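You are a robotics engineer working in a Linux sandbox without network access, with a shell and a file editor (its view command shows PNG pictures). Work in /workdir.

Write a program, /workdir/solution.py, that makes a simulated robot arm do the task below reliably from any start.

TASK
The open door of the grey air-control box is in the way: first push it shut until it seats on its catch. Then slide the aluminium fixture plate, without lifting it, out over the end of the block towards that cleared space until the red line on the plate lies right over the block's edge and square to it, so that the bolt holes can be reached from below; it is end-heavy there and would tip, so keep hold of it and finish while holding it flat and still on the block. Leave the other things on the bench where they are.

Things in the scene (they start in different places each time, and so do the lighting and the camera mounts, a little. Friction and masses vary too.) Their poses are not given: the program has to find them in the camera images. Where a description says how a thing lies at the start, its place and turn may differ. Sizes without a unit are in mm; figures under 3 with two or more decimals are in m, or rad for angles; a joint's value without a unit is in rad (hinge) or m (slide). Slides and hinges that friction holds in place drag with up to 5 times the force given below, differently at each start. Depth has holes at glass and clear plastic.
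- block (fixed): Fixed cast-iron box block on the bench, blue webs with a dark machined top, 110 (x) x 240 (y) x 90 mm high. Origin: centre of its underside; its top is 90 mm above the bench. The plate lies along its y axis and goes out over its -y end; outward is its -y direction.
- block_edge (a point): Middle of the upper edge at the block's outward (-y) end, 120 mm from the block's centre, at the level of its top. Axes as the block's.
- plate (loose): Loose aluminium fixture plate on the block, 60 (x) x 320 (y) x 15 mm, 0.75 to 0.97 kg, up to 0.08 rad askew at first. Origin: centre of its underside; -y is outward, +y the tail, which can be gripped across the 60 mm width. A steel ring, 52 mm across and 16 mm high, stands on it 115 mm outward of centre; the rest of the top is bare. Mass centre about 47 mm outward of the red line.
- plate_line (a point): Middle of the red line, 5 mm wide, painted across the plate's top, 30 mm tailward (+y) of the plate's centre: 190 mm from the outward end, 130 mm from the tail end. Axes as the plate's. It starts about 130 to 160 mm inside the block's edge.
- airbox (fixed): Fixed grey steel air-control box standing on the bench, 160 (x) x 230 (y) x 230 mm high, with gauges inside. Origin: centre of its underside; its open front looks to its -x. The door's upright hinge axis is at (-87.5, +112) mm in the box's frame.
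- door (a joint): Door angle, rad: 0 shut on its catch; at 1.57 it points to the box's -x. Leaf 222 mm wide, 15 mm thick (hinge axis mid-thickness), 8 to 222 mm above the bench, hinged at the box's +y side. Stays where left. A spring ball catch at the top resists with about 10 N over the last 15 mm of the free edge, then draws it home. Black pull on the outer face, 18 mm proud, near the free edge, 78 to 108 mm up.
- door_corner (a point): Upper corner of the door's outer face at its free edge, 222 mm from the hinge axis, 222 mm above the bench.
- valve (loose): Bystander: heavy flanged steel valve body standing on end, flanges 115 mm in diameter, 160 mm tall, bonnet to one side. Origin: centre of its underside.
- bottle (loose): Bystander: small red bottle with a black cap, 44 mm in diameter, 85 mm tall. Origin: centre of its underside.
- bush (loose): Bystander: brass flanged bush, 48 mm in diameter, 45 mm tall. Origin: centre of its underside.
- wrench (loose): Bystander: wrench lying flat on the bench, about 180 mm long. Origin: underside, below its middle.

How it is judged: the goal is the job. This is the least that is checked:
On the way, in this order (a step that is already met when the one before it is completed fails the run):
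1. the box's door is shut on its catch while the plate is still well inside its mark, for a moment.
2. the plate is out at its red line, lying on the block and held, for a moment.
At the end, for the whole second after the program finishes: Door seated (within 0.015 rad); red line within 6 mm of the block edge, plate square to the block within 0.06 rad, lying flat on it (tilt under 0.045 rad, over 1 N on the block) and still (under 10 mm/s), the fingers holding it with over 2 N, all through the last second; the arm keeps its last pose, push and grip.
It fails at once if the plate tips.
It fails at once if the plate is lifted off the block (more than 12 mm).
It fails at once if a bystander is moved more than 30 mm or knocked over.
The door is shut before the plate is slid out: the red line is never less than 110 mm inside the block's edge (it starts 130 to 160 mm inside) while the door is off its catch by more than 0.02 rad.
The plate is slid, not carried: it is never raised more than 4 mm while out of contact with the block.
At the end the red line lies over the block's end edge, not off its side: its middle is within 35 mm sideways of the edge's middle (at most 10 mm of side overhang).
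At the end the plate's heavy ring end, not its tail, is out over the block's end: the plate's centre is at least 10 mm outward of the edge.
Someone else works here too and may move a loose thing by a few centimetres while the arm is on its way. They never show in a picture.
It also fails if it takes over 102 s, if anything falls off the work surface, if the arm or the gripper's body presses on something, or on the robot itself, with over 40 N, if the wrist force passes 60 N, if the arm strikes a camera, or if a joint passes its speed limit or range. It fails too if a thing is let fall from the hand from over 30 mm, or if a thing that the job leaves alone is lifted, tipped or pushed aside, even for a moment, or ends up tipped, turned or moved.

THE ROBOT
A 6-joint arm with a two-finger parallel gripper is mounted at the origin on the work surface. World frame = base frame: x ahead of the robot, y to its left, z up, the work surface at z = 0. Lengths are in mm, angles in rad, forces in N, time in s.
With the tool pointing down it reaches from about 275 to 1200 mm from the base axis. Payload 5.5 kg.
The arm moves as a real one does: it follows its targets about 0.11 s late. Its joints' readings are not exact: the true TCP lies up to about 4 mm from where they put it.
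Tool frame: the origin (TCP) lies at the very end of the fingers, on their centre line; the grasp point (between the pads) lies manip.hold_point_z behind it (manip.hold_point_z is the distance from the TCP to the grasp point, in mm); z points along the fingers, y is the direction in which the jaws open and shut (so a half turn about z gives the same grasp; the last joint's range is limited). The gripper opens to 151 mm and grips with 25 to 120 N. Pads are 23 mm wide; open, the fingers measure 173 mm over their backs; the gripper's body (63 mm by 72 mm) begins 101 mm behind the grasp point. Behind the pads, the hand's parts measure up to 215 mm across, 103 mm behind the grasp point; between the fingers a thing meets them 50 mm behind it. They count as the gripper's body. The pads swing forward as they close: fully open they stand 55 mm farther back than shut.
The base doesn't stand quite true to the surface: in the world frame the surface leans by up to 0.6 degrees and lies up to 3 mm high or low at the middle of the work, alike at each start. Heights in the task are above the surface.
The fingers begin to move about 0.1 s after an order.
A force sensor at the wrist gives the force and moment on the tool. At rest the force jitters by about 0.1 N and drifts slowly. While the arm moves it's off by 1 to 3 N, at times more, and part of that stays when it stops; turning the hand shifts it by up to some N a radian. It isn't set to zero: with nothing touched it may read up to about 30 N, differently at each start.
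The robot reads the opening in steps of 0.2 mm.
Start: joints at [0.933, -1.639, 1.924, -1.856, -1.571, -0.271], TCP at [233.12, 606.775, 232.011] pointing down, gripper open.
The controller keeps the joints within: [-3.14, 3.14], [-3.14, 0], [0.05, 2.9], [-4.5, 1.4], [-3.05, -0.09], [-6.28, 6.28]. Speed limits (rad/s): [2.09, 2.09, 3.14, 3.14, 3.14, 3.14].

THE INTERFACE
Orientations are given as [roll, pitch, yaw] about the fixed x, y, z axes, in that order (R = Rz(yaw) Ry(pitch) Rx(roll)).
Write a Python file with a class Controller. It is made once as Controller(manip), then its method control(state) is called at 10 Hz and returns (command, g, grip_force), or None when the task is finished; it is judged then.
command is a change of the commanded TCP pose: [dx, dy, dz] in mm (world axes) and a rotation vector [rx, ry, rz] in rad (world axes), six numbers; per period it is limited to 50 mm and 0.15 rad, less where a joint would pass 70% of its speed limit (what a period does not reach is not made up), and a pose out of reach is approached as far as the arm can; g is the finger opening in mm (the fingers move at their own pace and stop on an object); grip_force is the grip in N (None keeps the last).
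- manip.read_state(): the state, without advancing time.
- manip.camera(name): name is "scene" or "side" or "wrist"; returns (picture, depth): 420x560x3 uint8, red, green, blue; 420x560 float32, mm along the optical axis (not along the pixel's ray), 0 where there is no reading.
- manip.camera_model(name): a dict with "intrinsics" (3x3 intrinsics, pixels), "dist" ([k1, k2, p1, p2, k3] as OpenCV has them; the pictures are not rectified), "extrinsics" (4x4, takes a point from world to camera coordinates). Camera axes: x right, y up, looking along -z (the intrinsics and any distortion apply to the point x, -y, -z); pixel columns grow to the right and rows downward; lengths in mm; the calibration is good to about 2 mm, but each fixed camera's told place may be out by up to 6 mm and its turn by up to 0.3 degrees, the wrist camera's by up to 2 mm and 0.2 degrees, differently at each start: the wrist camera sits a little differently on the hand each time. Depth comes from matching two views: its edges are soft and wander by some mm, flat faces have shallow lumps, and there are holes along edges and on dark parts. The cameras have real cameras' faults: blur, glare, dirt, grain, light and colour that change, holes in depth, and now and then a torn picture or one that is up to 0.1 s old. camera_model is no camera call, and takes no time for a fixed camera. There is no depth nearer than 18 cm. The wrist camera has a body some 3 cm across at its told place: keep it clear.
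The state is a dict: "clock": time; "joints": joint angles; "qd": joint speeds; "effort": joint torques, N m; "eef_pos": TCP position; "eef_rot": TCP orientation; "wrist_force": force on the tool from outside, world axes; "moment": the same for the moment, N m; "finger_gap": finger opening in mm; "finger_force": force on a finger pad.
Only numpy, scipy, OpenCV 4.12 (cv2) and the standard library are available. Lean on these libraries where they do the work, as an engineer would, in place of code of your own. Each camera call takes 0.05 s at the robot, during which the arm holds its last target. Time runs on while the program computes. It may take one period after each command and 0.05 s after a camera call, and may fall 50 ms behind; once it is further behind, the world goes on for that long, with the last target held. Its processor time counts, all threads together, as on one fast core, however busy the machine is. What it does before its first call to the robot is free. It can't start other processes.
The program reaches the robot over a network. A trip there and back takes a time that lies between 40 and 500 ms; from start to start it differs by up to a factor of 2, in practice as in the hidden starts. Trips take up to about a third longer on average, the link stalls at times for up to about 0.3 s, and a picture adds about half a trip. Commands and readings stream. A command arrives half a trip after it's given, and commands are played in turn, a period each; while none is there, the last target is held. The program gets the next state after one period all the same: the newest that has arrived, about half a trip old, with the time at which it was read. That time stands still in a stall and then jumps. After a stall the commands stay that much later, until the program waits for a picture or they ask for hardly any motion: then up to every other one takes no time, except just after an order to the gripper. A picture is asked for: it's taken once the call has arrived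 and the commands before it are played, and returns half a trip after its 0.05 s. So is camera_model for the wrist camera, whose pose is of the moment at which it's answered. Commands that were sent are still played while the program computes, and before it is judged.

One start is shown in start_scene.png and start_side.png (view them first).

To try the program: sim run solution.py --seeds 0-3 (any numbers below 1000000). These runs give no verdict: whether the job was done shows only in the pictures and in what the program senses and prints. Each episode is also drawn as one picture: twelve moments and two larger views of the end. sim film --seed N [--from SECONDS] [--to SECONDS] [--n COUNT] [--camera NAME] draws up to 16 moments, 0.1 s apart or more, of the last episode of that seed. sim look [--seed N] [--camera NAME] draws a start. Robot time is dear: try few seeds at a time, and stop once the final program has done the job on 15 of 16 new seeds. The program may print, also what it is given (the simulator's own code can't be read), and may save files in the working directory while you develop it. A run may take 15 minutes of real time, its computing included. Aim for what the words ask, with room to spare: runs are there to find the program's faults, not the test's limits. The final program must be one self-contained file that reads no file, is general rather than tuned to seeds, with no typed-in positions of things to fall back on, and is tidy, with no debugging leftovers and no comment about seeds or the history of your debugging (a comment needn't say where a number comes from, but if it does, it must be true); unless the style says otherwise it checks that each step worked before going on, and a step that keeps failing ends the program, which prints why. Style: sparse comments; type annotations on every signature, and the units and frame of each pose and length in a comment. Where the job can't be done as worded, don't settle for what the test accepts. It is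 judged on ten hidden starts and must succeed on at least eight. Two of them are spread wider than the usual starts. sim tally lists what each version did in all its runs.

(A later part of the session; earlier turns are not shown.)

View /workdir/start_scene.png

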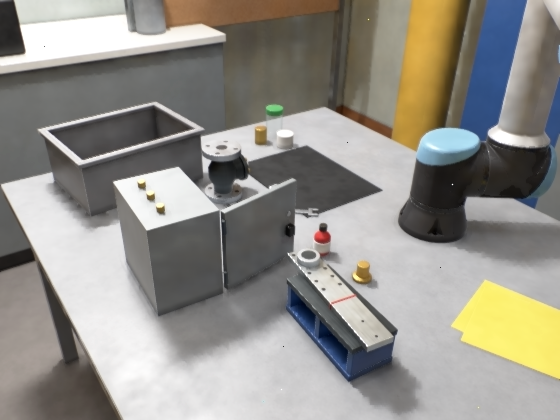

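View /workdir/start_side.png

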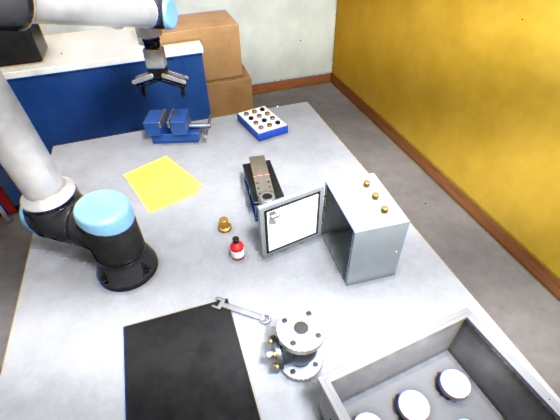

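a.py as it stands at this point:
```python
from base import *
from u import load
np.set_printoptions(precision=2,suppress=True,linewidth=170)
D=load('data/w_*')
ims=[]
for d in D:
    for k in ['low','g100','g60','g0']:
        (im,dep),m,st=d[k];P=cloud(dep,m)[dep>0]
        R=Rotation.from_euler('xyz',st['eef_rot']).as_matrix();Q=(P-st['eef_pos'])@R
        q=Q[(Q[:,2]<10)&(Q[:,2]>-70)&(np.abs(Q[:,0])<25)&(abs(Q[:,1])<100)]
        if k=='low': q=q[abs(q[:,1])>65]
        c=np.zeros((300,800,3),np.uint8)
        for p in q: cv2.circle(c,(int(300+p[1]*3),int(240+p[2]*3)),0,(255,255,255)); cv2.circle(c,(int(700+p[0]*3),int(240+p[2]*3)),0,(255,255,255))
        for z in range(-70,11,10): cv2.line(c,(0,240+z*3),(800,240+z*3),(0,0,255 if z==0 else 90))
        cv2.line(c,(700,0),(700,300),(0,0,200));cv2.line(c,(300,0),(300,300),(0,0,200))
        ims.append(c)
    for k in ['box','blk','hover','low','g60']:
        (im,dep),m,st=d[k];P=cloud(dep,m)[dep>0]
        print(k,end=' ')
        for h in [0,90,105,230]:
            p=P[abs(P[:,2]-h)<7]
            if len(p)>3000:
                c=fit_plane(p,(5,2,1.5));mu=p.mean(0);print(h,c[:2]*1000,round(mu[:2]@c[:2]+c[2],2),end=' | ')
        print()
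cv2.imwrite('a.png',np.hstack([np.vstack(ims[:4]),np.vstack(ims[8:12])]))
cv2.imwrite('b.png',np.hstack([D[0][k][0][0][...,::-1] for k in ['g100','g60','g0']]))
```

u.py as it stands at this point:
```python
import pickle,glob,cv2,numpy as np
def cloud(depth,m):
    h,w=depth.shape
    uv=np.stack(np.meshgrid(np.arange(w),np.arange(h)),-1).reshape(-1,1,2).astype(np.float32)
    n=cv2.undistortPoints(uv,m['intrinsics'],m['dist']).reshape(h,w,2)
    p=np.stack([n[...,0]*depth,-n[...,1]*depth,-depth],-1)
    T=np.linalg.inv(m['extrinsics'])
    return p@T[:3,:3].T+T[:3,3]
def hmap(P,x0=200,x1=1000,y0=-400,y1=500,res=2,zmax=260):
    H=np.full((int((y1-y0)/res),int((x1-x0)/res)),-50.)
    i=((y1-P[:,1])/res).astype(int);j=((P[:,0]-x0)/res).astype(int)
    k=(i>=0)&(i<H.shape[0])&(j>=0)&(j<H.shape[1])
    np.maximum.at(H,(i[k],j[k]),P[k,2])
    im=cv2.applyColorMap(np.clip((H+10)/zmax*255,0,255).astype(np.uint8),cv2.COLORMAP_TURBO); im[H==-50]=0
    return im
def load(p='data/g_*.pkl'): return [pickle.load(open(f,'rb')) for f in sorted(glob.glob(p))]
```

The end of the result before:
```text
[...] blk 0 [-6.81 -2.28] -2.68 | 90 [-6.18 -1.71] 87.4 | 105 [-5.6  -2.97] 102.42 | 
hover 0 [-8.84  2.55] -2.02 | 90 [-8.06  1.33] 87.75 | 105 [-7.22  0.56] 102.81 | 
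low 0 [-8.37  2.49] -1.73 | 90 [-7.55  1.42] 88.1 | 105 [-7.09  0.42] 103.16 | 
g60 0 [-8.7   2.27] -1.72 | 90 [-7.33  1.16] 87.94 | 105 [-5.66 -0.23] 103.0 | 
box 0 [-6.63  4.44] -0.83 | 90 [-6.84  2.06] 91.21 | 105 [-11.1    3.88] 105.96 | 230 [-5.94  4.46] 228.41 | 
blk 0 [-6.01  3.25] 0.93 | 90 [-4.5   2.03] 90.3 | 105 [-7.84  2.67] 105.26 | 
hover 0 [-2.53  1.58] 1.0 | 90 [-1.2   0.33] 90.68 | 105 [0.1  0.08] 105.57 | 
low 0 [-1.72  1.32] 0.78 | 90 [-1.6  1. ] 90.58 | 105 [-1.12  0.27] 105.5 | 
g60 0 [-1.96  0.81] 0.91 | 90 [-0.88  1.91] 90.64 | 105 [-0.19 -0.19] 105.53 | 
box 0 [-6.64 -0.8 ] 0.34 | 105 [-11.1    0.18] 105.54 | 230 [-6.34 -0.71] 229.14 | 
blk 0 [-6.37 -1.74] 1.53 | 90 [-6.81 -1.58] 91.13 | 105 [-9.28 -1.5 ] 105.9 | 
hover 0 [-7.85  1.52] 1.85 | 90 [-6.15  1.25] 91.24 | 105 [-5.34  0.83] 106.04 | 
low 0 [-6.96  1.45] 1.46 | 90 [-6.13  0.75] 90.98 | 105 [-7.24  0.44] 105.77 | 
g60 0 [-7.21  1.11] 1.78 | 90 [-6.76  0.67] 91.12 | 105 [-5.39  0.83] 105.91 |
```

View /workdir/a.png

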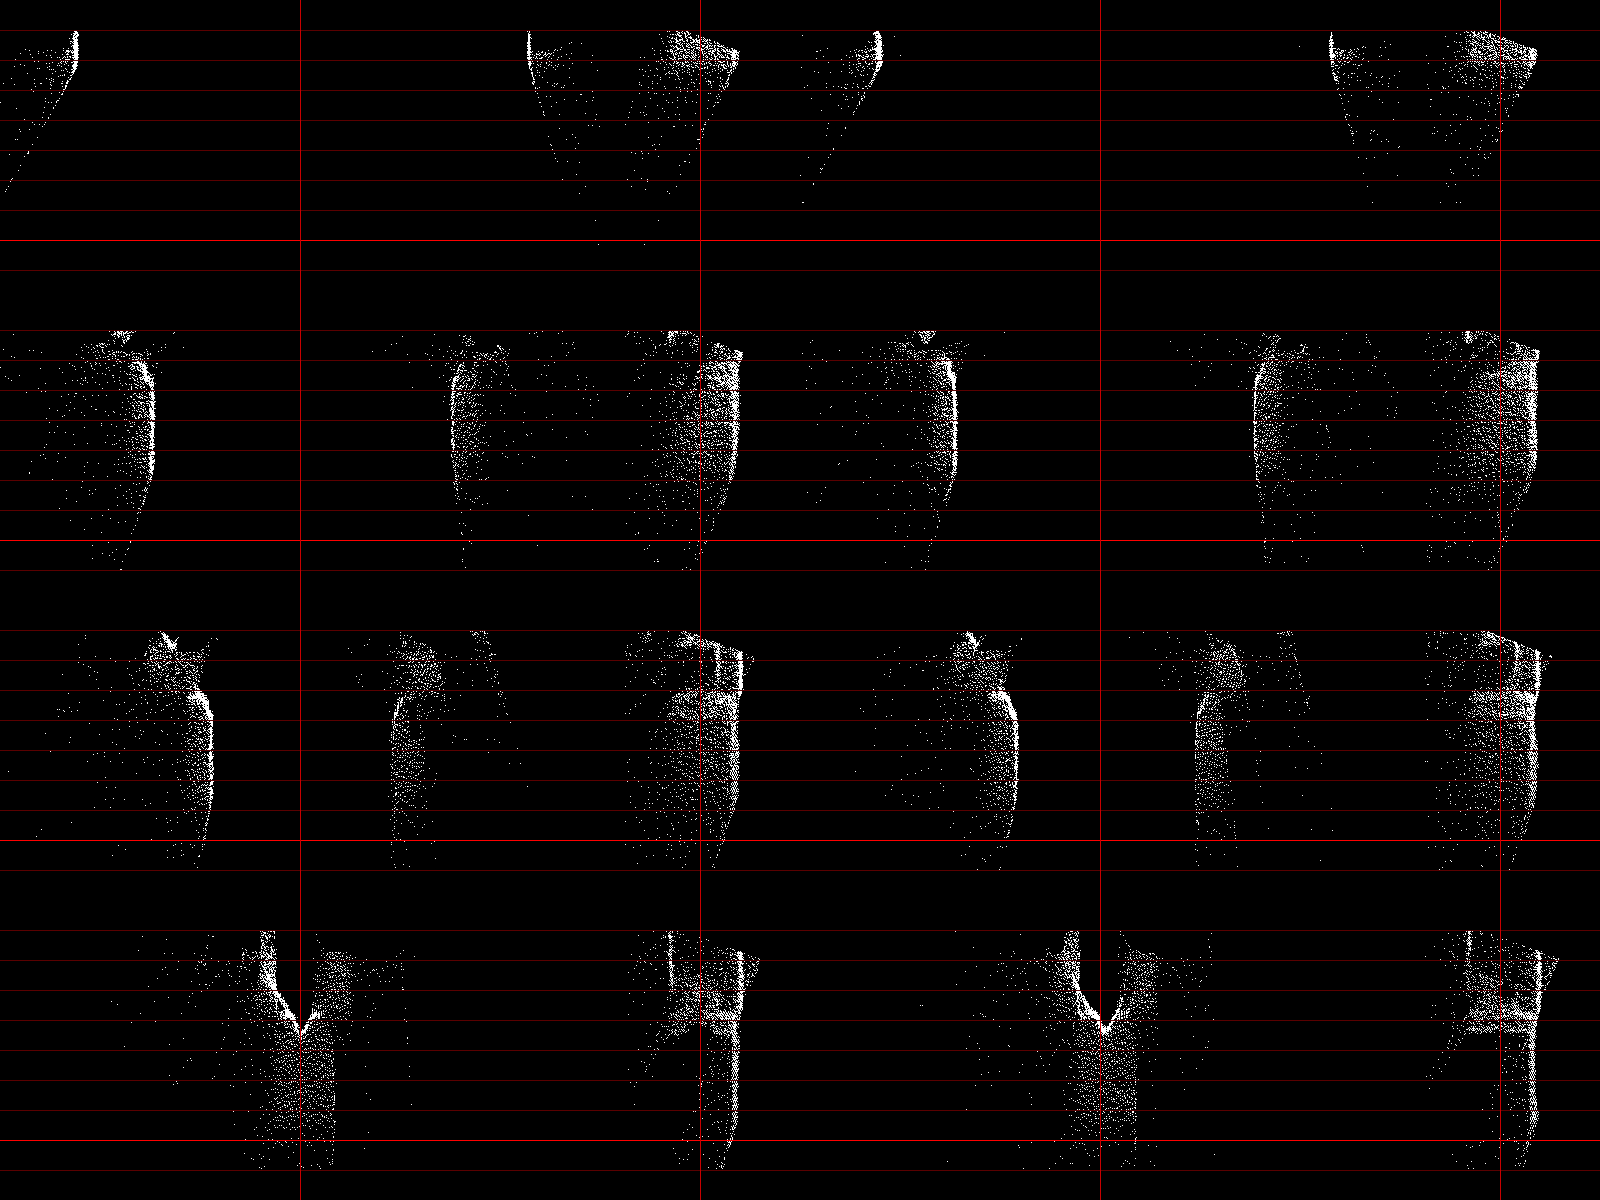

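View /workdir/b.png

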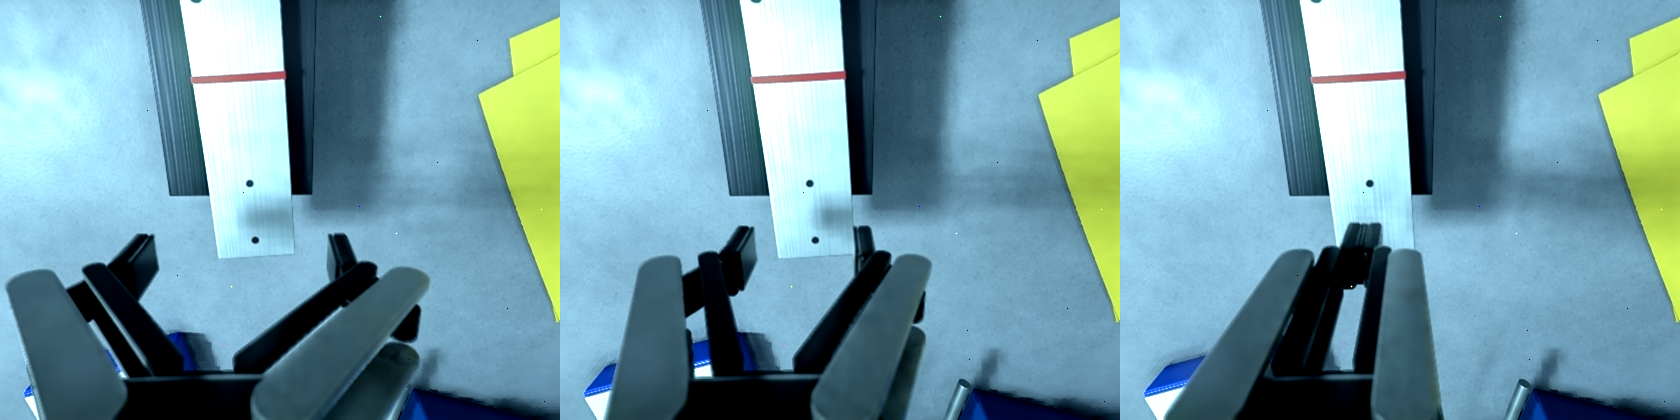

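```bash
cd /workdir; cat > solution.py <<'E'
"""Push the air box's door shut, then slide the fixture plate out to its red line and hold it.

Lengths are in mm, angles in rad, forces in N, all in the world frame unless noted.
A hand pose is [x, y, z, yaw] of the TCP with the tool pointing down.
A plane is [a, b, c] with z = a x + b y + c.
"""
from __future__ import annotations

from dataclasses import dataclass, replace
from typing import Any, Callable, Generator, TypeVar

import cv2
import numpy as np
from scipy.ndimage import correlate1d
from scipy.optimize import least_squares

cv2.setNumThreads(1)

T = TypeVar("T")
Array = np.ndarray
Order = tuple[Array, float, float]  # pose change, finger opening (mm), grip (N)
Steps = Generator[Order, None, T]

PERIOD = 0.1  # s
REACH = (250.0, 1200.0)  # mm from the base axis

# Sizes are (x, y) in each thing's own frame, heights are above the bench; mm.
BOX_SIZE, BOX_TOP = (160.0, 230.0), 230.0
BLOCK_SIZE, BLOCK_TOP = (110.0, 240.0), 90.0
PLATE_SIZE, PLATE_TOP = (60.0, 320.0), 105.0
HINGE = (-87.5, 112.0)  # mm, box frame
DOOR_TOP, DOOR_HALF_THICKNESS = 222.0, 7.5  # mm
EDGE = (0.0, -120.0)  # mm, block frame
LINE = (0.0, 30.0)  # mm, plate frame
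RING, RING_RISE = (0.0, -115.0), 16.0  # mm, plate frame; mm above the plate's top

OPEN = 151.0  # mm
PAD_HALF_WIDTH = 11.5  # mm, along tool x
TIP_SETBACK = 5.9  # mm that the fingertips stand behind the TCP when they hold the plate
GRIP = (0.0, 120.0)  # mm, plate frame
GRIP_FORCE = 80.0  # N
TIP_CLEARANCE = 3.5  # mm between the fingertips and the block
HOLD_DOWN = 9.0  # N on the tail, about twice what the overhang needs
TRAVEL_HEIGHT = 300.0  # mm, TCP z that clears the box
PUSH_RADIUS, PUSH_HEIGHT = 190.0, 198.0  # mm from the hinge, mm above the bench
SEATED = 0.011  # rad
EDGE_DROP = 4.0  # mm below a face at which depth counts as off it


class Failure(Exception):
    """A step did not work."""


def unit(angle: float) -> Array:
    return np.array([np.cos(angle), np.sin(angle)])


def turn(angle: float) -> Array:
    return np.column_stack([unit(angle), unit(angle + np.pi / 2)])


def wrap(angle: Any) -> Any:
    return (angle + np.pi) % (2 * np.pi) - np.pi


def plane_z(plane: Array, xy: Array) -> Array:
    return xy @ plane[:2] + plane[2]


def fit_plane(points: Array, bands: tuple[float, ...]) -> Array:
    """Dominant near-level plane of world points, trimmed to each band (mm) in turn."""
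    if len(points) < 100:
        raise Failure("too little depth to fit a surface")
    rows = np.c_[points[:, :2], np.ones(len(points))]
    plane = np.array([0.0, 0.0, np.median(points[:, 2])])
    for band in bands:
        near = np.abs(rows @ plane - points[:, 2]) < band
        plane = np.linalg.lstsq(rows[near], points[near, 2], rcond=None)[0]
    return plane


@dataclass(frozen=True)
class Face:
    """The rectangular top face of a thing."""

    size: tuple[float, float]  # mm, own frame
    centre: Array  # mm, world xy
    yaw: float  # rad, world
    plane: Array  # world

    def world(self, local: Any) -> Array:
        return self.centre + np.asarray(local) @ turn(self.yaw).T

    def local(self, xy: Array) -> Array:
        return (xy - self.centre) @ turn(self.yaw)

    def flipped(self) -> Face:
        return replace(self, yaw=wrap(self.yaw + np.pi))


class View:
    """One picture with its depth as world points (mm) and the bench's plane."""

    def __init__(self, picture: Array, depth: Array, model: dict[str, Array]) -> None:
        self.picture, self.model = picture, model
        rows, cols = depth.shape
        pixels = np.dstack(np.meshgrid(np.arange(cols), np.arange(rows))).astype(np.float32)
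        rays = cv2.undistortPoints(pixels.reshape(-1, 1, 2), model["intrinsics"], model["dist"])
        rays = np.dstack([rays.reshape(rows, cols, 2), np.ones_like(depth)]) * (1, -1, -1)
        to_world = np.linalg.inv(model["extrinsics"])
        self.xyz = rays * np.where(depth > 0, depth, np.nan)[..., None] @ to_world[:3, :3].T
        self.xyz += to_world[:3, 3]
        points = self.xyz[depth > 0]
        radius = np.hypot(points[:, 0], points[:, 1])
        self.points = points[(radius > REACH[0]) & (radius < REACH[1])]
        self.bench = fit_plane(self.points[np.abs(self.points[:, 2]) < 25][::9], (15, 8, 4))

    def above(self, plane: Array) -> Array:
        """Height of every point over a plane, mm."""
        return self.points[:, 2] - plane_z(plane, self.points[:, :2])

    def sample(self, image: Array, xy: Array, plane: Array) -> Array:
        """Values of a 3-channel image where world xy on a plane projects; NaN out of view."""
        flat = xy.reshape(-1, 2)
        extrinsics = self.model["extrinsics"]
        seen = np.c_[flat, plane_z(plane, flat)] @ extrinsics[:3, :3].T + extrinsics[:3, 3]
        pixels = cv2.projectPoints(seen * (1, -1, -1), np.zeros(3), np.zeros(3),
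                                   self.model["intrinsics"], self.model["dist"])[0]
        pixels = pixels.reshape(xy.shape).astype(np.float32)
        return cv2.remap(image.astype(np.float32), pixels, None, cv2.INTER_NEAREST,
                         borderValue=(np.nan,) * 3)

    def face_plane(self, face: Face, height: float) -> Array:
        """Plane of a face that stands about `height` mm above the bench and parallel to it."""
        rise = self.above(self.bench)
        near = (np.abs(face.local(self.points[:, :2])) < np.array(face.size) / 2 + 20).all(1)
        rise = rise[near & (np.abs(rise - height) < 6)]
        if len(rise) < 300:
            raise Failure(f"no face seen {height:.0f} mm above the bench")
        return self.bench + (0, 0, np.median(rise))

    def drop_offs(self, starts: Array, outward: Array, plane: Array, span: float) -> Array:
        """How far (mm) along `outward` from each start a plane falls away; NaN if it does not."""
        step, half = 0.5, 12
        offsets = np.arange(-span - half * step, span + half * step + step, step)
        seen = self.sample(self.xyz, starts[:, None] + offsets[:, None] * outward, plane)
        rise = seen[..., 2] - plane_z(plane, seen[..., :2])
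        sign = (np.abs(rise) <= EDGE_DROP) * 1.0 - (rise < -EDGE_DROP)
        score = correlate1d(sign, np.r_[np.ones(half), 0, -np.ones(half)], mode="constant")
        best = score.max(1)
        peak = score == best[:, None]
        return np.where(best >= 1.2 * half, peak @ offsets / peak.sum(1), np.nan)


def fit_face(view: View, guess: Face, height: float, spans: tuple[float, ...]) -> Face:
    """Fit a face to its depth edges, searched within each span (mm) in turn.

    A direction in which no edge is in view keeps the guess.
    """
    face = replace(guess, plane=view.face_plane(guess, height))
    half = np.array(face.size) / 2
    for span in spans:
        found = []
        for axis, side in ((0, 1), (0, -1), (1, 1), (1, -1)):
            normal, tangent = side * np.eye(2)[axis], np.eye(2)[1 - axis]
            along = np.linspace(4 - half[1 - axis], half[1 - axis] - 4, 50)
            starts = normal * half + along[:, None] * tangent
            gaps = view.drop_offs(face.world(starts), turn(face.yaw) @ normal, face.plane, span)
            lever = starts[:, 0] * normal[1] - starts[:, 1] * normal[0]
            found.append(np.c_[np.tile(normal, (len(gaps), 1)), lever, gaps][np.isfinite(gaps)])
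        edges = np.vstack(found)
        if len(edges) < 20:
            raise Failure(f"too few edges on the face {height:.0f} mm above the bench")
        rows, gaps = edges[:, :3] / (1, 1, 100), edges[:, 3]
        shift = least_squares(lambda p: np.r_[rows @ p - gaps, 0.02 * p], np.zeros(3),
                              loss="soft_l1", f_scale=0.7).x
        face = replace(face, centre=face.world(shift[:2]), yaw=face.yaw + shift[2] / 100)
    if np.median(np.abs(rows @ shift - gaps)) > 2.5:
        raise Failure(f"the face {height:.0f} mm above the bench has the wrong outline")
    return face


def rough_face(views: list[View], size: tuple[float, float], heights: tuple[float, float]) -> Face:
    """The flat patch between two heights (mm) most like a rectangle; its yaw may be pi out."""
    cell = 5.0
    count = int(2 * REACH[1] / cell)
    grid = np.zeros((count, count), np.uint8)
    for view in views:
        rise = view.above(view.bench)
        cells = (view.points[(rise > heights[0]) & (rise < heights[1]), :2] + REACH[1]) / cell
        grid[cells[:, 1].astype(int), cells[:, 0].astype(int)] = 1
    grid = cv2.morphologyEx(grid, cv2.MORPH_CLOSE, np.ones((3, 3), np.uint8))
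    grid = cv2.morphologyEx(grid, cv2.MORPH_OPEN,
                            cv2.getStructuringElement(cv2.MORPH_ELLIPSE, (11, 11)))
    best, best_misfit = None, 120.0
    for contour in cv2.findContours(grid, cv2.RETR_EXTERNAL, cv2.CHAIN_APPROX_SIMPLE)[0]:
        centre, sides, degrees = cv2.minAreaRect(contour)
        misfit = np.abs(np.sort(sides) * cell - size).sum()
        if misfit < best_misfit:
            yaw = np.radians(degrees + 90 * (sides[0] > sides[1]))
            best = Face(size, (np.array(centre) + 0.5) * cell - REACH[1], yaw, views[0].bench)
            best_misfit = misfit
    if best is None:
        raise Failure(f"nothing of {size[0]:.0f} x {size[1]:.0f} mm found on the bench")
    return best if unit(best.yaw) @ best.centre > 0 else best.flipped()


def door_angle(view: View, box: Face) -> float:
    """Opening of the door, rad."""
    arms = box.local(view.points[np.abs(view.above(box.plane) + BOX_TOP - DOOR_TOP) < 3, :2]) - HINGE
    radius, angles = np.hypot(*arms.T), np.arctan2(-arms[:, 0], -arms[:, 1])
    angles = angles[(radius > 70) & (radius < 215) & (angles > -0.05) & (angles < 2.6)]
    if len(angles) < 150:
        raise Failure("the door's top is not in view")
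    angle = float(np.median(angles))
    if angle > 0.06:
        return angle
    # Nearly shut, the leaf's top blurs into the box's, so its outer edge is measured.
    radii = np.linspace(120, 210, 40)
    starts = np.c_[np.full_like(radii, HINGE[0] - DOOR_HALF_THICKNESS), HINGE[1] - radii]
    gaps = view.drop_offs(box.world(starts), -unit(box.yaw),
                          box.plane - (0, 0, BOX_TOP - DOOR_TOP), 20)
    if np.isfinite(gaps).sum() < 10:
        raise Failure("the door's outer edge is not in view")
    return float(np.nanmedian(gaps / radii))


def measure_box(view: View, guess: Face) -> tuple[Face, float]:
    box = fit_face(view, guess, BOX_TOP, (30, 8, 4))
    return box, door_angle(view, box)


def measure_plate(view: View, guess: Face) -> Face:
    """The plate from its outline, set lengthwise by the red line unless glare hides that."""
    plate = fit_face(view, guess, PLATE_TOP, (50, 12, 4))
    across, along = np.linspace(-24, 24, 25), np.arange(-15, 15.1, 0.25)
    grid = np.dstack(np.meshgrid(across, along)) + LINE
    colour = view.sample(view.picture, plate.world(grid), plate.plane)
    redness = np.nan_to_num(colour[..., 0] - colour[..., 1:].mean(2)).mean(1)
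    redness -= np.median(redness)
    red = redness > redness.max() / 2
    if redness.max() < 12 or not 2 < np.ptp(along[red]) < 8:
        return plate
    return replace(plate, centre=plate.world((0, along[red].mean())))


def measure_block_and_plate(view: View, guess: Face) -> tuple[Face, Face]:
    """Both faces from a view of their whole length, with -y towards the plate's ring."""
    plate = fit_face(view, replace(guess, size=PLATE_SIZE), PLATE_TOP, (50, 12, 4))
    raised = plate.local(view.points[np.abs(view.above(plate.plane) - RING_RISE) < 5, :2])
    ahead, behind = ((np.hypot(*(side * raised - RING).T) < 26).sum() for side in (1, -1))
    if max(ahead, behind) < 100:
        raise Failure("the ring on the plate is not in view")
    if behind > ahead:
        plate, guess = plate.flipped(), guess.flipped()
    block = fit_face(view, replace(guess, size=BLOCK_SIZE), BLOCK_TOP, (50, 12, 4))
    return block, measure_plate(view, plate)


def plate_tilt(view: View, plate: Face) -> float:
    """Angle between the plate's top and the bench, rad."""
    inside = (np.abs(plate.local(view.points[:, :2])) < np.array(PLATE_SIZE) / 2 - 6).all(1)
    top = fit_plane(view.points[inside & (np.abs(view.above(plate.plane)) < 10)][::5], (8, 3))
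    return float(np.hypot(*(top - view.bench)[:2]))


def push_pose(box: Face, angle: float, height: float) -> Array:
    """Hand pose with the shut fingers' side against the door at an opening angle (rad)."""
    inward = box.yaw - angle
    xy = (box.world(HINGE) + PUSH_RADIUS * unit(inward - np.pi / 2)
          - (DOOR_HALF_THICKNESS + PAD_HALF_WIDTH) * unit(inward))
    return np.r_[xy, plane_z(box.plane, xy) - BOX_TOP + height, inward]


def grip_pose(plate: Face) -> Array:
    """Hand pose that grips the tail, with the wrist camera over the red line."""
    xy = plate.world(GRIP)
    z = plane_z(plate.plane, xy) - (PLATE_TOP - BLOCK_TOP) + TIP_CLEARANCE - TIP_SETBACK
    return np.r_[xy, z, plate.yaw - np.pi / 2]


def ease(duration: float) -> Array:
    """Fractions of a smooth move lasting `duration` s, one a period."""
    count = max(int(np.ceil(duration / PERIOD)), 3)
    return (1 - np.cos(np.pi * np.arange(1, count + 1) / count)) / 2


class Controller:
    def __init__(self, manip: Any) -> None:
        self.manip = manip
        self.state: dict[str, Any] = {}
        self.target = np.zeros(4)  # commanded hand pose
        self.opening = OPEN  # mm
        self.force_zero = np.zeros(3)  # N, world
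        self.steps = self.run()

    def control(self, state: dict[str, Any]) -> Order | None:
        self.state = state
        try:
            return next(self.steps, None)
        except Failure as failure:
            print(f"stopped: {failure}")
            return None

    def run(self) -> Steps[None]:
        self.target, self.force_zero = self.pose(), self.state["wrist_force"].copy()
        box, block = yield from self.retry(self.survey)
        yield from self.shut_door(box)
        block, plate = yield from self.find_plate(block)
        plate = yield from self.grip_plate(plate)
        yield from self.slide_plate(block, plate)

    # Sensing

    def pose(self) -> Array:
        return np.r_[self.state["eef_pos"], self.state["eef_rot"][2]]

    def force(self) -> Array:
        return self.state["wrist_force"] - self.force_zero

    def look(self, camera: str = "wrist") -> View:
        return View(*self.manip.camera(camera), self.manip.camera_model(camera))

    def survey(self) -> tuple[Face, Face]:
        """Rough box top, and rough outline of the block with the plate on it."""
        views = [self.look("scene"), self.look("side")]
        return (rough_face(views, BOX_SIZE, (BOX_TOP - 15, BOX_TOP + 15)),
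                rough_face(views, (BLOCK_SIZE[0], PLATE_SIZE[1]), (BLOCK_TOP - 12, PLATE_TOP + 23)))

    def retry(self, measure: Callable[[], T]) -> Steps[T]:
        for _ in range(3):
            try:
                return measure()
            except Failure as failure:
                print(f"looking again: {failure}")
                yield from self.hold(2)
        return measure()

    # Motion

    def command(self, pose: Array) -> Steps[None]:
        change = pose - self.target
        change[3] = wrap(change[3])
        self.target = self.target + change
        yield np.r_[change[:3], 0, 0, change[3]], self.opening, GRIP_FORCE

    def hold(self, periods: int) -> Steps[None]:
        for _ in range(periods):
            yield from self.command(self.target)

    def guard(self, limit: float) -> None:
        if np.linalg.norm(self.force()) > limit:
            raise Failure(f"unexpected force {self.force().round()} N at {self.pose().round(2)}")

    def settle(self) -> Steps[None]:
        """Wait until the readings show the arm at its target and at rest."""
        for _ in range(25):
            yield from self.hold(1)
            if (np.linalg.norm(self.pose()[:3] - self.target[:3]) < 0.6
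                    and np.abs(self.state["qd"]).max() < 0.006):
                return
        if np.linalg.norm(self.pose()[:3] - self.target[:3]) > 5:
            raise Failure(f"the arm did not reach {self.target.round(2)}")

    def move(self, pose: Array, speed: float = 250.0) -> Steps[None]:
        """Straight move through free space at a mean speed in mm/s."""
        start, change = self.target, pose - self.target
        change[3] = wrap(change[3])
        for part in ease(max(np.linalg.norm(change[:3]) / speed, abs(change[3]) / 0.8, 0.5)):
            self.guard(25)
            yield from self.command(start + part * change)

    def tare(self) -> Steps[None]:
        readings = []
        for _ in range(3):
            yield from self.hold(1)
            readings.append(self.state["wrist_force"])
        self.force_zero = np.mean(readings, axis=0)

    def set_fingers(self, opening: float) -> Steps[None]:
        """Move the fingers and wait until they arrive or press on something."""
        self.opening = opening
        for _ in range(40):
            yield from self.hold(1)
            if abs(self.state["finger_gap"] - opening) < 2:
                return
        raise Failure(f"the fingers stopped at {self.state['finger_gap']:.0f} mm")

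    # Door

    def shut_door(self, box: Face) -> Steps[None]:
        yield from self.move(np.r_[self.target[:2], TRAVEL_HEIGHT, self.target[3]])
        for pushes in range(4):
            self.opening = OPEN
            yield from self.move(np.r_[box.world((-50, 24)), BOX_TOP + 170, box.yaw])
            yield from self.settle()
            yield from self.set_fingers(OPEN)
            box, angle = yield from self.retry(lambda: measure_box(self.look(), box))
            print(f"door at {angle:.3f} rad")
            if angle < SEATED:
                return
            if pushes < 3:
                yield from self.push_door(box, angle)
        raise Failure("the door does not seat on its catch")

    def push_door(self, box: Face, angle: float) -> Steps[None]:
        start, near = angle + 0.12, 0.1  # rad
        self.opening = 0.0
        yield from self.move(push_pose(box, start, TRAVEL_HEIGHT - 30))
        yield from self.set_fingers(0.0)
        yield from self.move(push_pose(box, start, PUSH_HEIGHT), 90)
        yield from self.settle()
        yield from self.tare()
        for part in ease((start - near) / 0.3):
            self.guard(35)
            yield from self.command(push_pose(box, start + part * (near - start), PUSH_HEIGHT))
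        angle = near
        while angle > -0.025 and -self.force()[:2] @ unit(box.yaw) < 22:
            angle -= (0.5 if angle > 0.03 else 0.15) / PUSH_RADIUS
            yield from self.command(push_pose(box, angle, PUSH_HEIGHT))
        for part in ease(0.6):
            yield from self.command(push_pose(box, angle + 0.1 * part, PUSH_HEIGHT))
        yield from self.settle()
        yield from self.move(np.r_[self.target[:2], TRAVEL_HEIGHT, self.target[3]])

    # Plate

    def find_plate(self, outline: Face) -> Steps[tuple[Face, Face]]:
        yield from self.move(np.r_[outline.world((-10, 24)), TRAVEL_HEIGHT - 20, outline.yaw])
        yield from self.settle()
        return (yield from self.retry(lambda: measure_block_and_plate(self.look(), outline)))

    def grip_plate(self, plate: Face) -> Steps[Face]:
        """Grip the tail. The open fingertips pass above the plate, wherever it now lies."""
        yield from self.move(grip_pose(plate) + (0, 0, 90, 0))
        for _ in range(5):
            yield from self.move(grip_pose(plate), 90)
            yield from self.settle()
            plate = yield from self.retry(lambda: measure_plate(self.look(), plate))
            offset = grip_pose(plate) - self.target
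            if np.linalg.norm(offset[:3]) > 5 or abs(wrap(offset[3])) > 0.03:
                continue
            yield from self.move(grip_pose(plate))
            yield from self.settle()
            yield from self.tare()
            if (yield from self.close_on_plate()):
                return (yield from self.retry(lambda: measure_plate(self.look(), plate)))
            print(f"grip missed, fingers at {self.state['finger_gap']:.1f} mm")
            yield from self.set_fingers(OPEN)
        raise Failure("could not grip the plate")

    def holding(self) -> bool:
        return abs(self.state["finger_gap"] - PLATE_SIZE[0]) < 4 and self.state["finger_force"] > 10

    def close_on_plate(self) -> Steps[bool]:
        yield from self.set_fingers(PLATE_SIZE[0] + 24)
        for opening in np.arange(PLATE_SIZE[0] + 22, PLATE_SIZE[0] - 12, -2.0):
            self.opening = opening
            yield from self.hold(1)
        for _ in range(15):
            yield from self.hold(1)
            if self.holding():
                yield from self.hold(3)
                return True
        return False

    def glide(self, xy: Array, yaw: float, duration: float, slope: Array) -> Steps[None]:
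        """Move the hand along the block's top, keeping a light downward push on the plate."""
        start = self.target
        change = np.r_[xy - start[:2], (xy - start[:2]) @ slope, wrap(yaw - start[3])]
        trim = 0.0  # mm
        for part in ease(duration):
            self.guard(45)
            if not self.holding():
                raise Failure("the plate slipped from the fingers")
            trim += np.clip(0.003 * (self.force()[2] - HOLD_DOWN), -0.05, 0.1)
            yield from self.command(start + part * change + (0, 0, trim, 0))

    def slide_plate(self, block: Face, plate: Face) -> Steps[None]:
        slope = block.plane[:2]
        yield from self.glide(self.target[:2], self.target[3], 1.0, slope)
        for _ in range(4):
            goal = replace(plate, yaw=block.yaw, centre=block.world(np.subtract(EDGE, LINE)))
            xy = goal.world(plate.local(self.target[:2]))
            duration = max(np.linalg.norm(xy - self.target[:2]) / 22, 1.0)
            yield from self.glide(xy, self.target[3] + goal.yaw - plate.yaw, duration, slope)
            yield from self.glide(xy, self.target[3], 1.2, slope)
            block, plate, tilt = yield from self.retry(lambda: self.inspect(block, goal))
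            aside, short = block.local(plate.world(LINE)) - EDGE
            askew = wrap(plate.yaw - block.yaw)
            print(f"line {short:.1f} mm inside the edge, {aside:.1f} mm aside, "
                  f"{askew:.3f} rad askew, tilt {tilt:.3f} rad")
            if abs(short) < 1.5 and abs(aside) < 8 and abs(askew) < 0.02 and tilt < 0.025:
                print("done: door shut, plate held at its line")
                return
        raise Failure("the plate does not come to rest at its line")

    def inspect(self, block: Face, plate: Face) -> tuple[Face, Face, float]:
        view = self.look()
        plate = measure_plate(view, plate)
        return fit_face(view, block, BLOCK_TOP, (10, 4)), plate, plate_tilt(view, plate)
E
cat > a.py <<'E'
from solution import *
import solution,time
from u import load
np.set_printoptions(precision=2,suppress=True,linewidth=170)
def bias(v,f):
    half=np.array(f.size)/2;o=[]
    for axis, side in ((0, 1), (0, -1), (1, 1), (1, -1)):
        normal, tangent = side * np.eye(2)[axis], np.eye(2)[1 - axis]
        along = np.linspace(4 - half[1 - axis], half[1 - axis] - 4, 50)
        g=v.drop_offs(f.world(normal * half + along[:, None] * tangent), turn(f.yaw) @ normal, f.plane, 5)
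        g=g[np.isfinite(g)];o.append(f'{np.median(g):.1f}({len(g)})' if len(g) else '-')
    return f'{f.centre} {f.yaw:.4f} '+' '.join(o)
for d in load('data/w_*'):
    t=time.process_time();V={k:View(*d[k][0],d[k][1]) for k in d if k!='coarse'};print('t',(time.process_time()-t)/7)
    c=d['coarse'];z=np.zeros(3);t=time.process_time()
    b,a=measure_box(V['box'],Face(BOX_SIZE,c[0],c[1],z));print('box',bias(V['box'],b),a,time.process_time()-t)
    t=time.process_time();bl,p=measure_block_and_plate(V['blk'],Face((110,320),c[2],c[3],z));print(time.process_time()-t)
    print('blk',bias(V['blk'],bl));print('pl ',bias(V['blk'],p), bl.local(p.world(LINE))-EDGE)
    for k in ['hover','low','g60']:
        q=measure_plate(V[k],replace(p,centre=p.centre+(28,-25),yaw=p.yaw+.1));print('  ',k,bias(V[k],q),round(plate_tilt(V[k],q),4),'| blk',bias(V[k],fit_face(V[k],bl,90,(10,4))))
for d in load():
    vs=[View(*d[n][1],d[n+'_m']) for n in ['scene','side']]
    b=rough_face(vs,BOX_SIZE,(215,245));k=rough_face(vs,(110,320),(78,128));print(b.centre,round(b.yaw,2),k.centre,round(k.yaw,2))
E
python3 a.py
```

```text
t 0.03750872442857145
box [722.61 -87.26] -0.0844 -1.2(50) -2.8(50) -2.5(50) -1.2(49) 1.2696302339813337 0.028372032000000047
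0.07887681999999985
blk [505.43 277.23] -0.0509 -1.8(50) -2.2(50) -1.2(17) -3.2(16)
pl  [502.43 284.29] 0.0043 -0.8(50) -1.2(45) -2.8(50) -2.2(50) [ -5.02 156.86]
   hover [502.64 285.7 ] 0.0085 -0.8(28) -1.2(28) -3.2(50) - 0.0013 | blk [505.04 277.45] -0.0478 -1.2(27) -2.0(27) -0.2(20) -
   low [502.29 285.67] 0.0015 -0.8(26) -0.8(25) -1.8(50) - 0.0005 | blk [504.76 278.17] -0.0562 -1.2(24) -1.2(25) -0.2(19) -
   g60 [502.95 285.72] 0.0141 -0.5(27) -0.8(22) -2.2(49) - 0.0026 | blk [505.24 277.91] -0.0462 -1.2(26) -1.2(25) 0.2(19) -
t 0.03506942414285714
box [ 677.05 -226.79] -0.0766 -1.8(50) -2.2(49) -2.2(50) -2.2(49) 1.465383338157384 0.02622553999999999
0.07797052000000004
blk [466.81 141.2 ] -0.0765 -1.2(50) -1.8(50) -1.8(19) -2.2(17)
pl  [461.91 149.99] -0.1356 -0.5(48) -0.8(45) -1.8(50) -2.0(50) [ -3.78 158.34]
   hover [461.97 154.2 ] -0.1300 -0.8(27) -1.2(28) -1.8(50) - 0.0017 | blk [466.8  144.64] -0.0778 -1.8(26) -1.2(27) 0.2(19) -
   low [462.17 154.44] -0.1359 -0.8(25) -0.8(25) -1.8(50) - 0.0039 | blk [467.13 144.99] -0.0770 -1.2(23) -0.8(24) -0.2(19) -
   g60 [462.02 154.29] -0.1371 -0.8(25) -0.8(27) -1.8(50) - 0.0042 | blk [467.26 144.9 ] -0.0697 -1.2(25) -1.2(25) -0.2(18) -
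t 0.03105547100000004
box [ 709.12 -169.31] -0.1377 -1.8(50) -2.8(46) -2.2(49) -2.2(50) 1.5456656690390354 0.02736000099999991
0.08079413299999993
blk [505.43 191.43] -0.0811 -1.8(50) -2.8(50) -1.8(19) -3.2(17)
pl  [511.13 198.88] -0.0417 -0.8(50) -0.8(46) -3.2(50) -2.8(50) [  3.9  157.86]
   hover [511.12 201.26] -0.0420 -1.2(29) -0.8(29) -2.8(50) - 0.0046 | blk [505.2  192.27] -0.0764 -1.8(28) -1.8(28) -0.2(19) -
   low [510.52 201.4 ] -0.0417 -0.8(27) -0.8(27) -2.2(50) - 0.0015 | blk [504.9 193. ] -0.0793 -1.2(25) -1.2(26) 0.2(19) -
   g60 [510.83 201.41] -0.0377 -1.2(28) -1.2(28) -2.8(50) - 0.0034 | blk [504.81 192.29] -0.0777 -1.2(27) -1.8(27) -0.2(19) -
t 0.03087739385714285
box [ 721.88 -103.92] 0.0010 -1.2(50) -3.2(50) -2.2(50) -2.8(50) 1.2562168319458475 0.02610848999999993
0.07655039900000027
blk [487.78 243.35] 0.0304 -1.8(50) -2.2(50) -2.2(19) -3.8(18)
pl  [493.98 235.77] 0.0057 -0.8(49) -0.8(47) -3.2(50) -2.8(50) [  6.71 142.22]
   hover [492.54 237.49] 0.0057 -1.2(29) -1.2(29) -3.8(50) - 0.0042 | blk [486.61 243.2 ] 0.0264 -1.8(32) -1.8(31) 0.2(18) -
   low [492.8  237.42] 0.0046 -0.8(27) -0.8(27) -2.8(50) - 0.0016 | blk [487.4  243.25] 0.0320 -1.8(29) -1.2(29) 0.2(18) -
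   g60 [492.78 237.42] 0.0078 -0.8(28) -1.2(26) -3.2(50) - 0.0025 | blk [486.67 243.07] 0.0277 -1.2(30) -1.8(30) -0.2(19) -
[ 707.98 -165.45] -0.1 [498.46 197.43] -0.08
[ 715. -205.] 0.0 [475.  152.5] 0.0
[ 698.07 -156.19] -0.09 [491.28 212.81] -0.08
[ 726.14 -199.01] -0.07 [507.68 178.35] -0.09
[750.79 -79.96] 0.05 [497.88 267.52] 0.05
[717.39 -83.89] -0.08 [496.2 289.8] -0.03
[ 733.6  -139.24] 0.03 [506.82 222.78] -0.03
[ 725. -130.] 0.0 [510.47 217.37] -0.02
[ 726.59 -103.5 ] -0.03 [487.5 240. ] 0.0
[ 710.  -237.5] 0.0 [470.  117.5] 0.0
[ 727.5 -177.5] 0.0 [514.58 167.38] -0.06
[ 682.48 -225.26] -0.07 [466.06 160.25] -0.06
```

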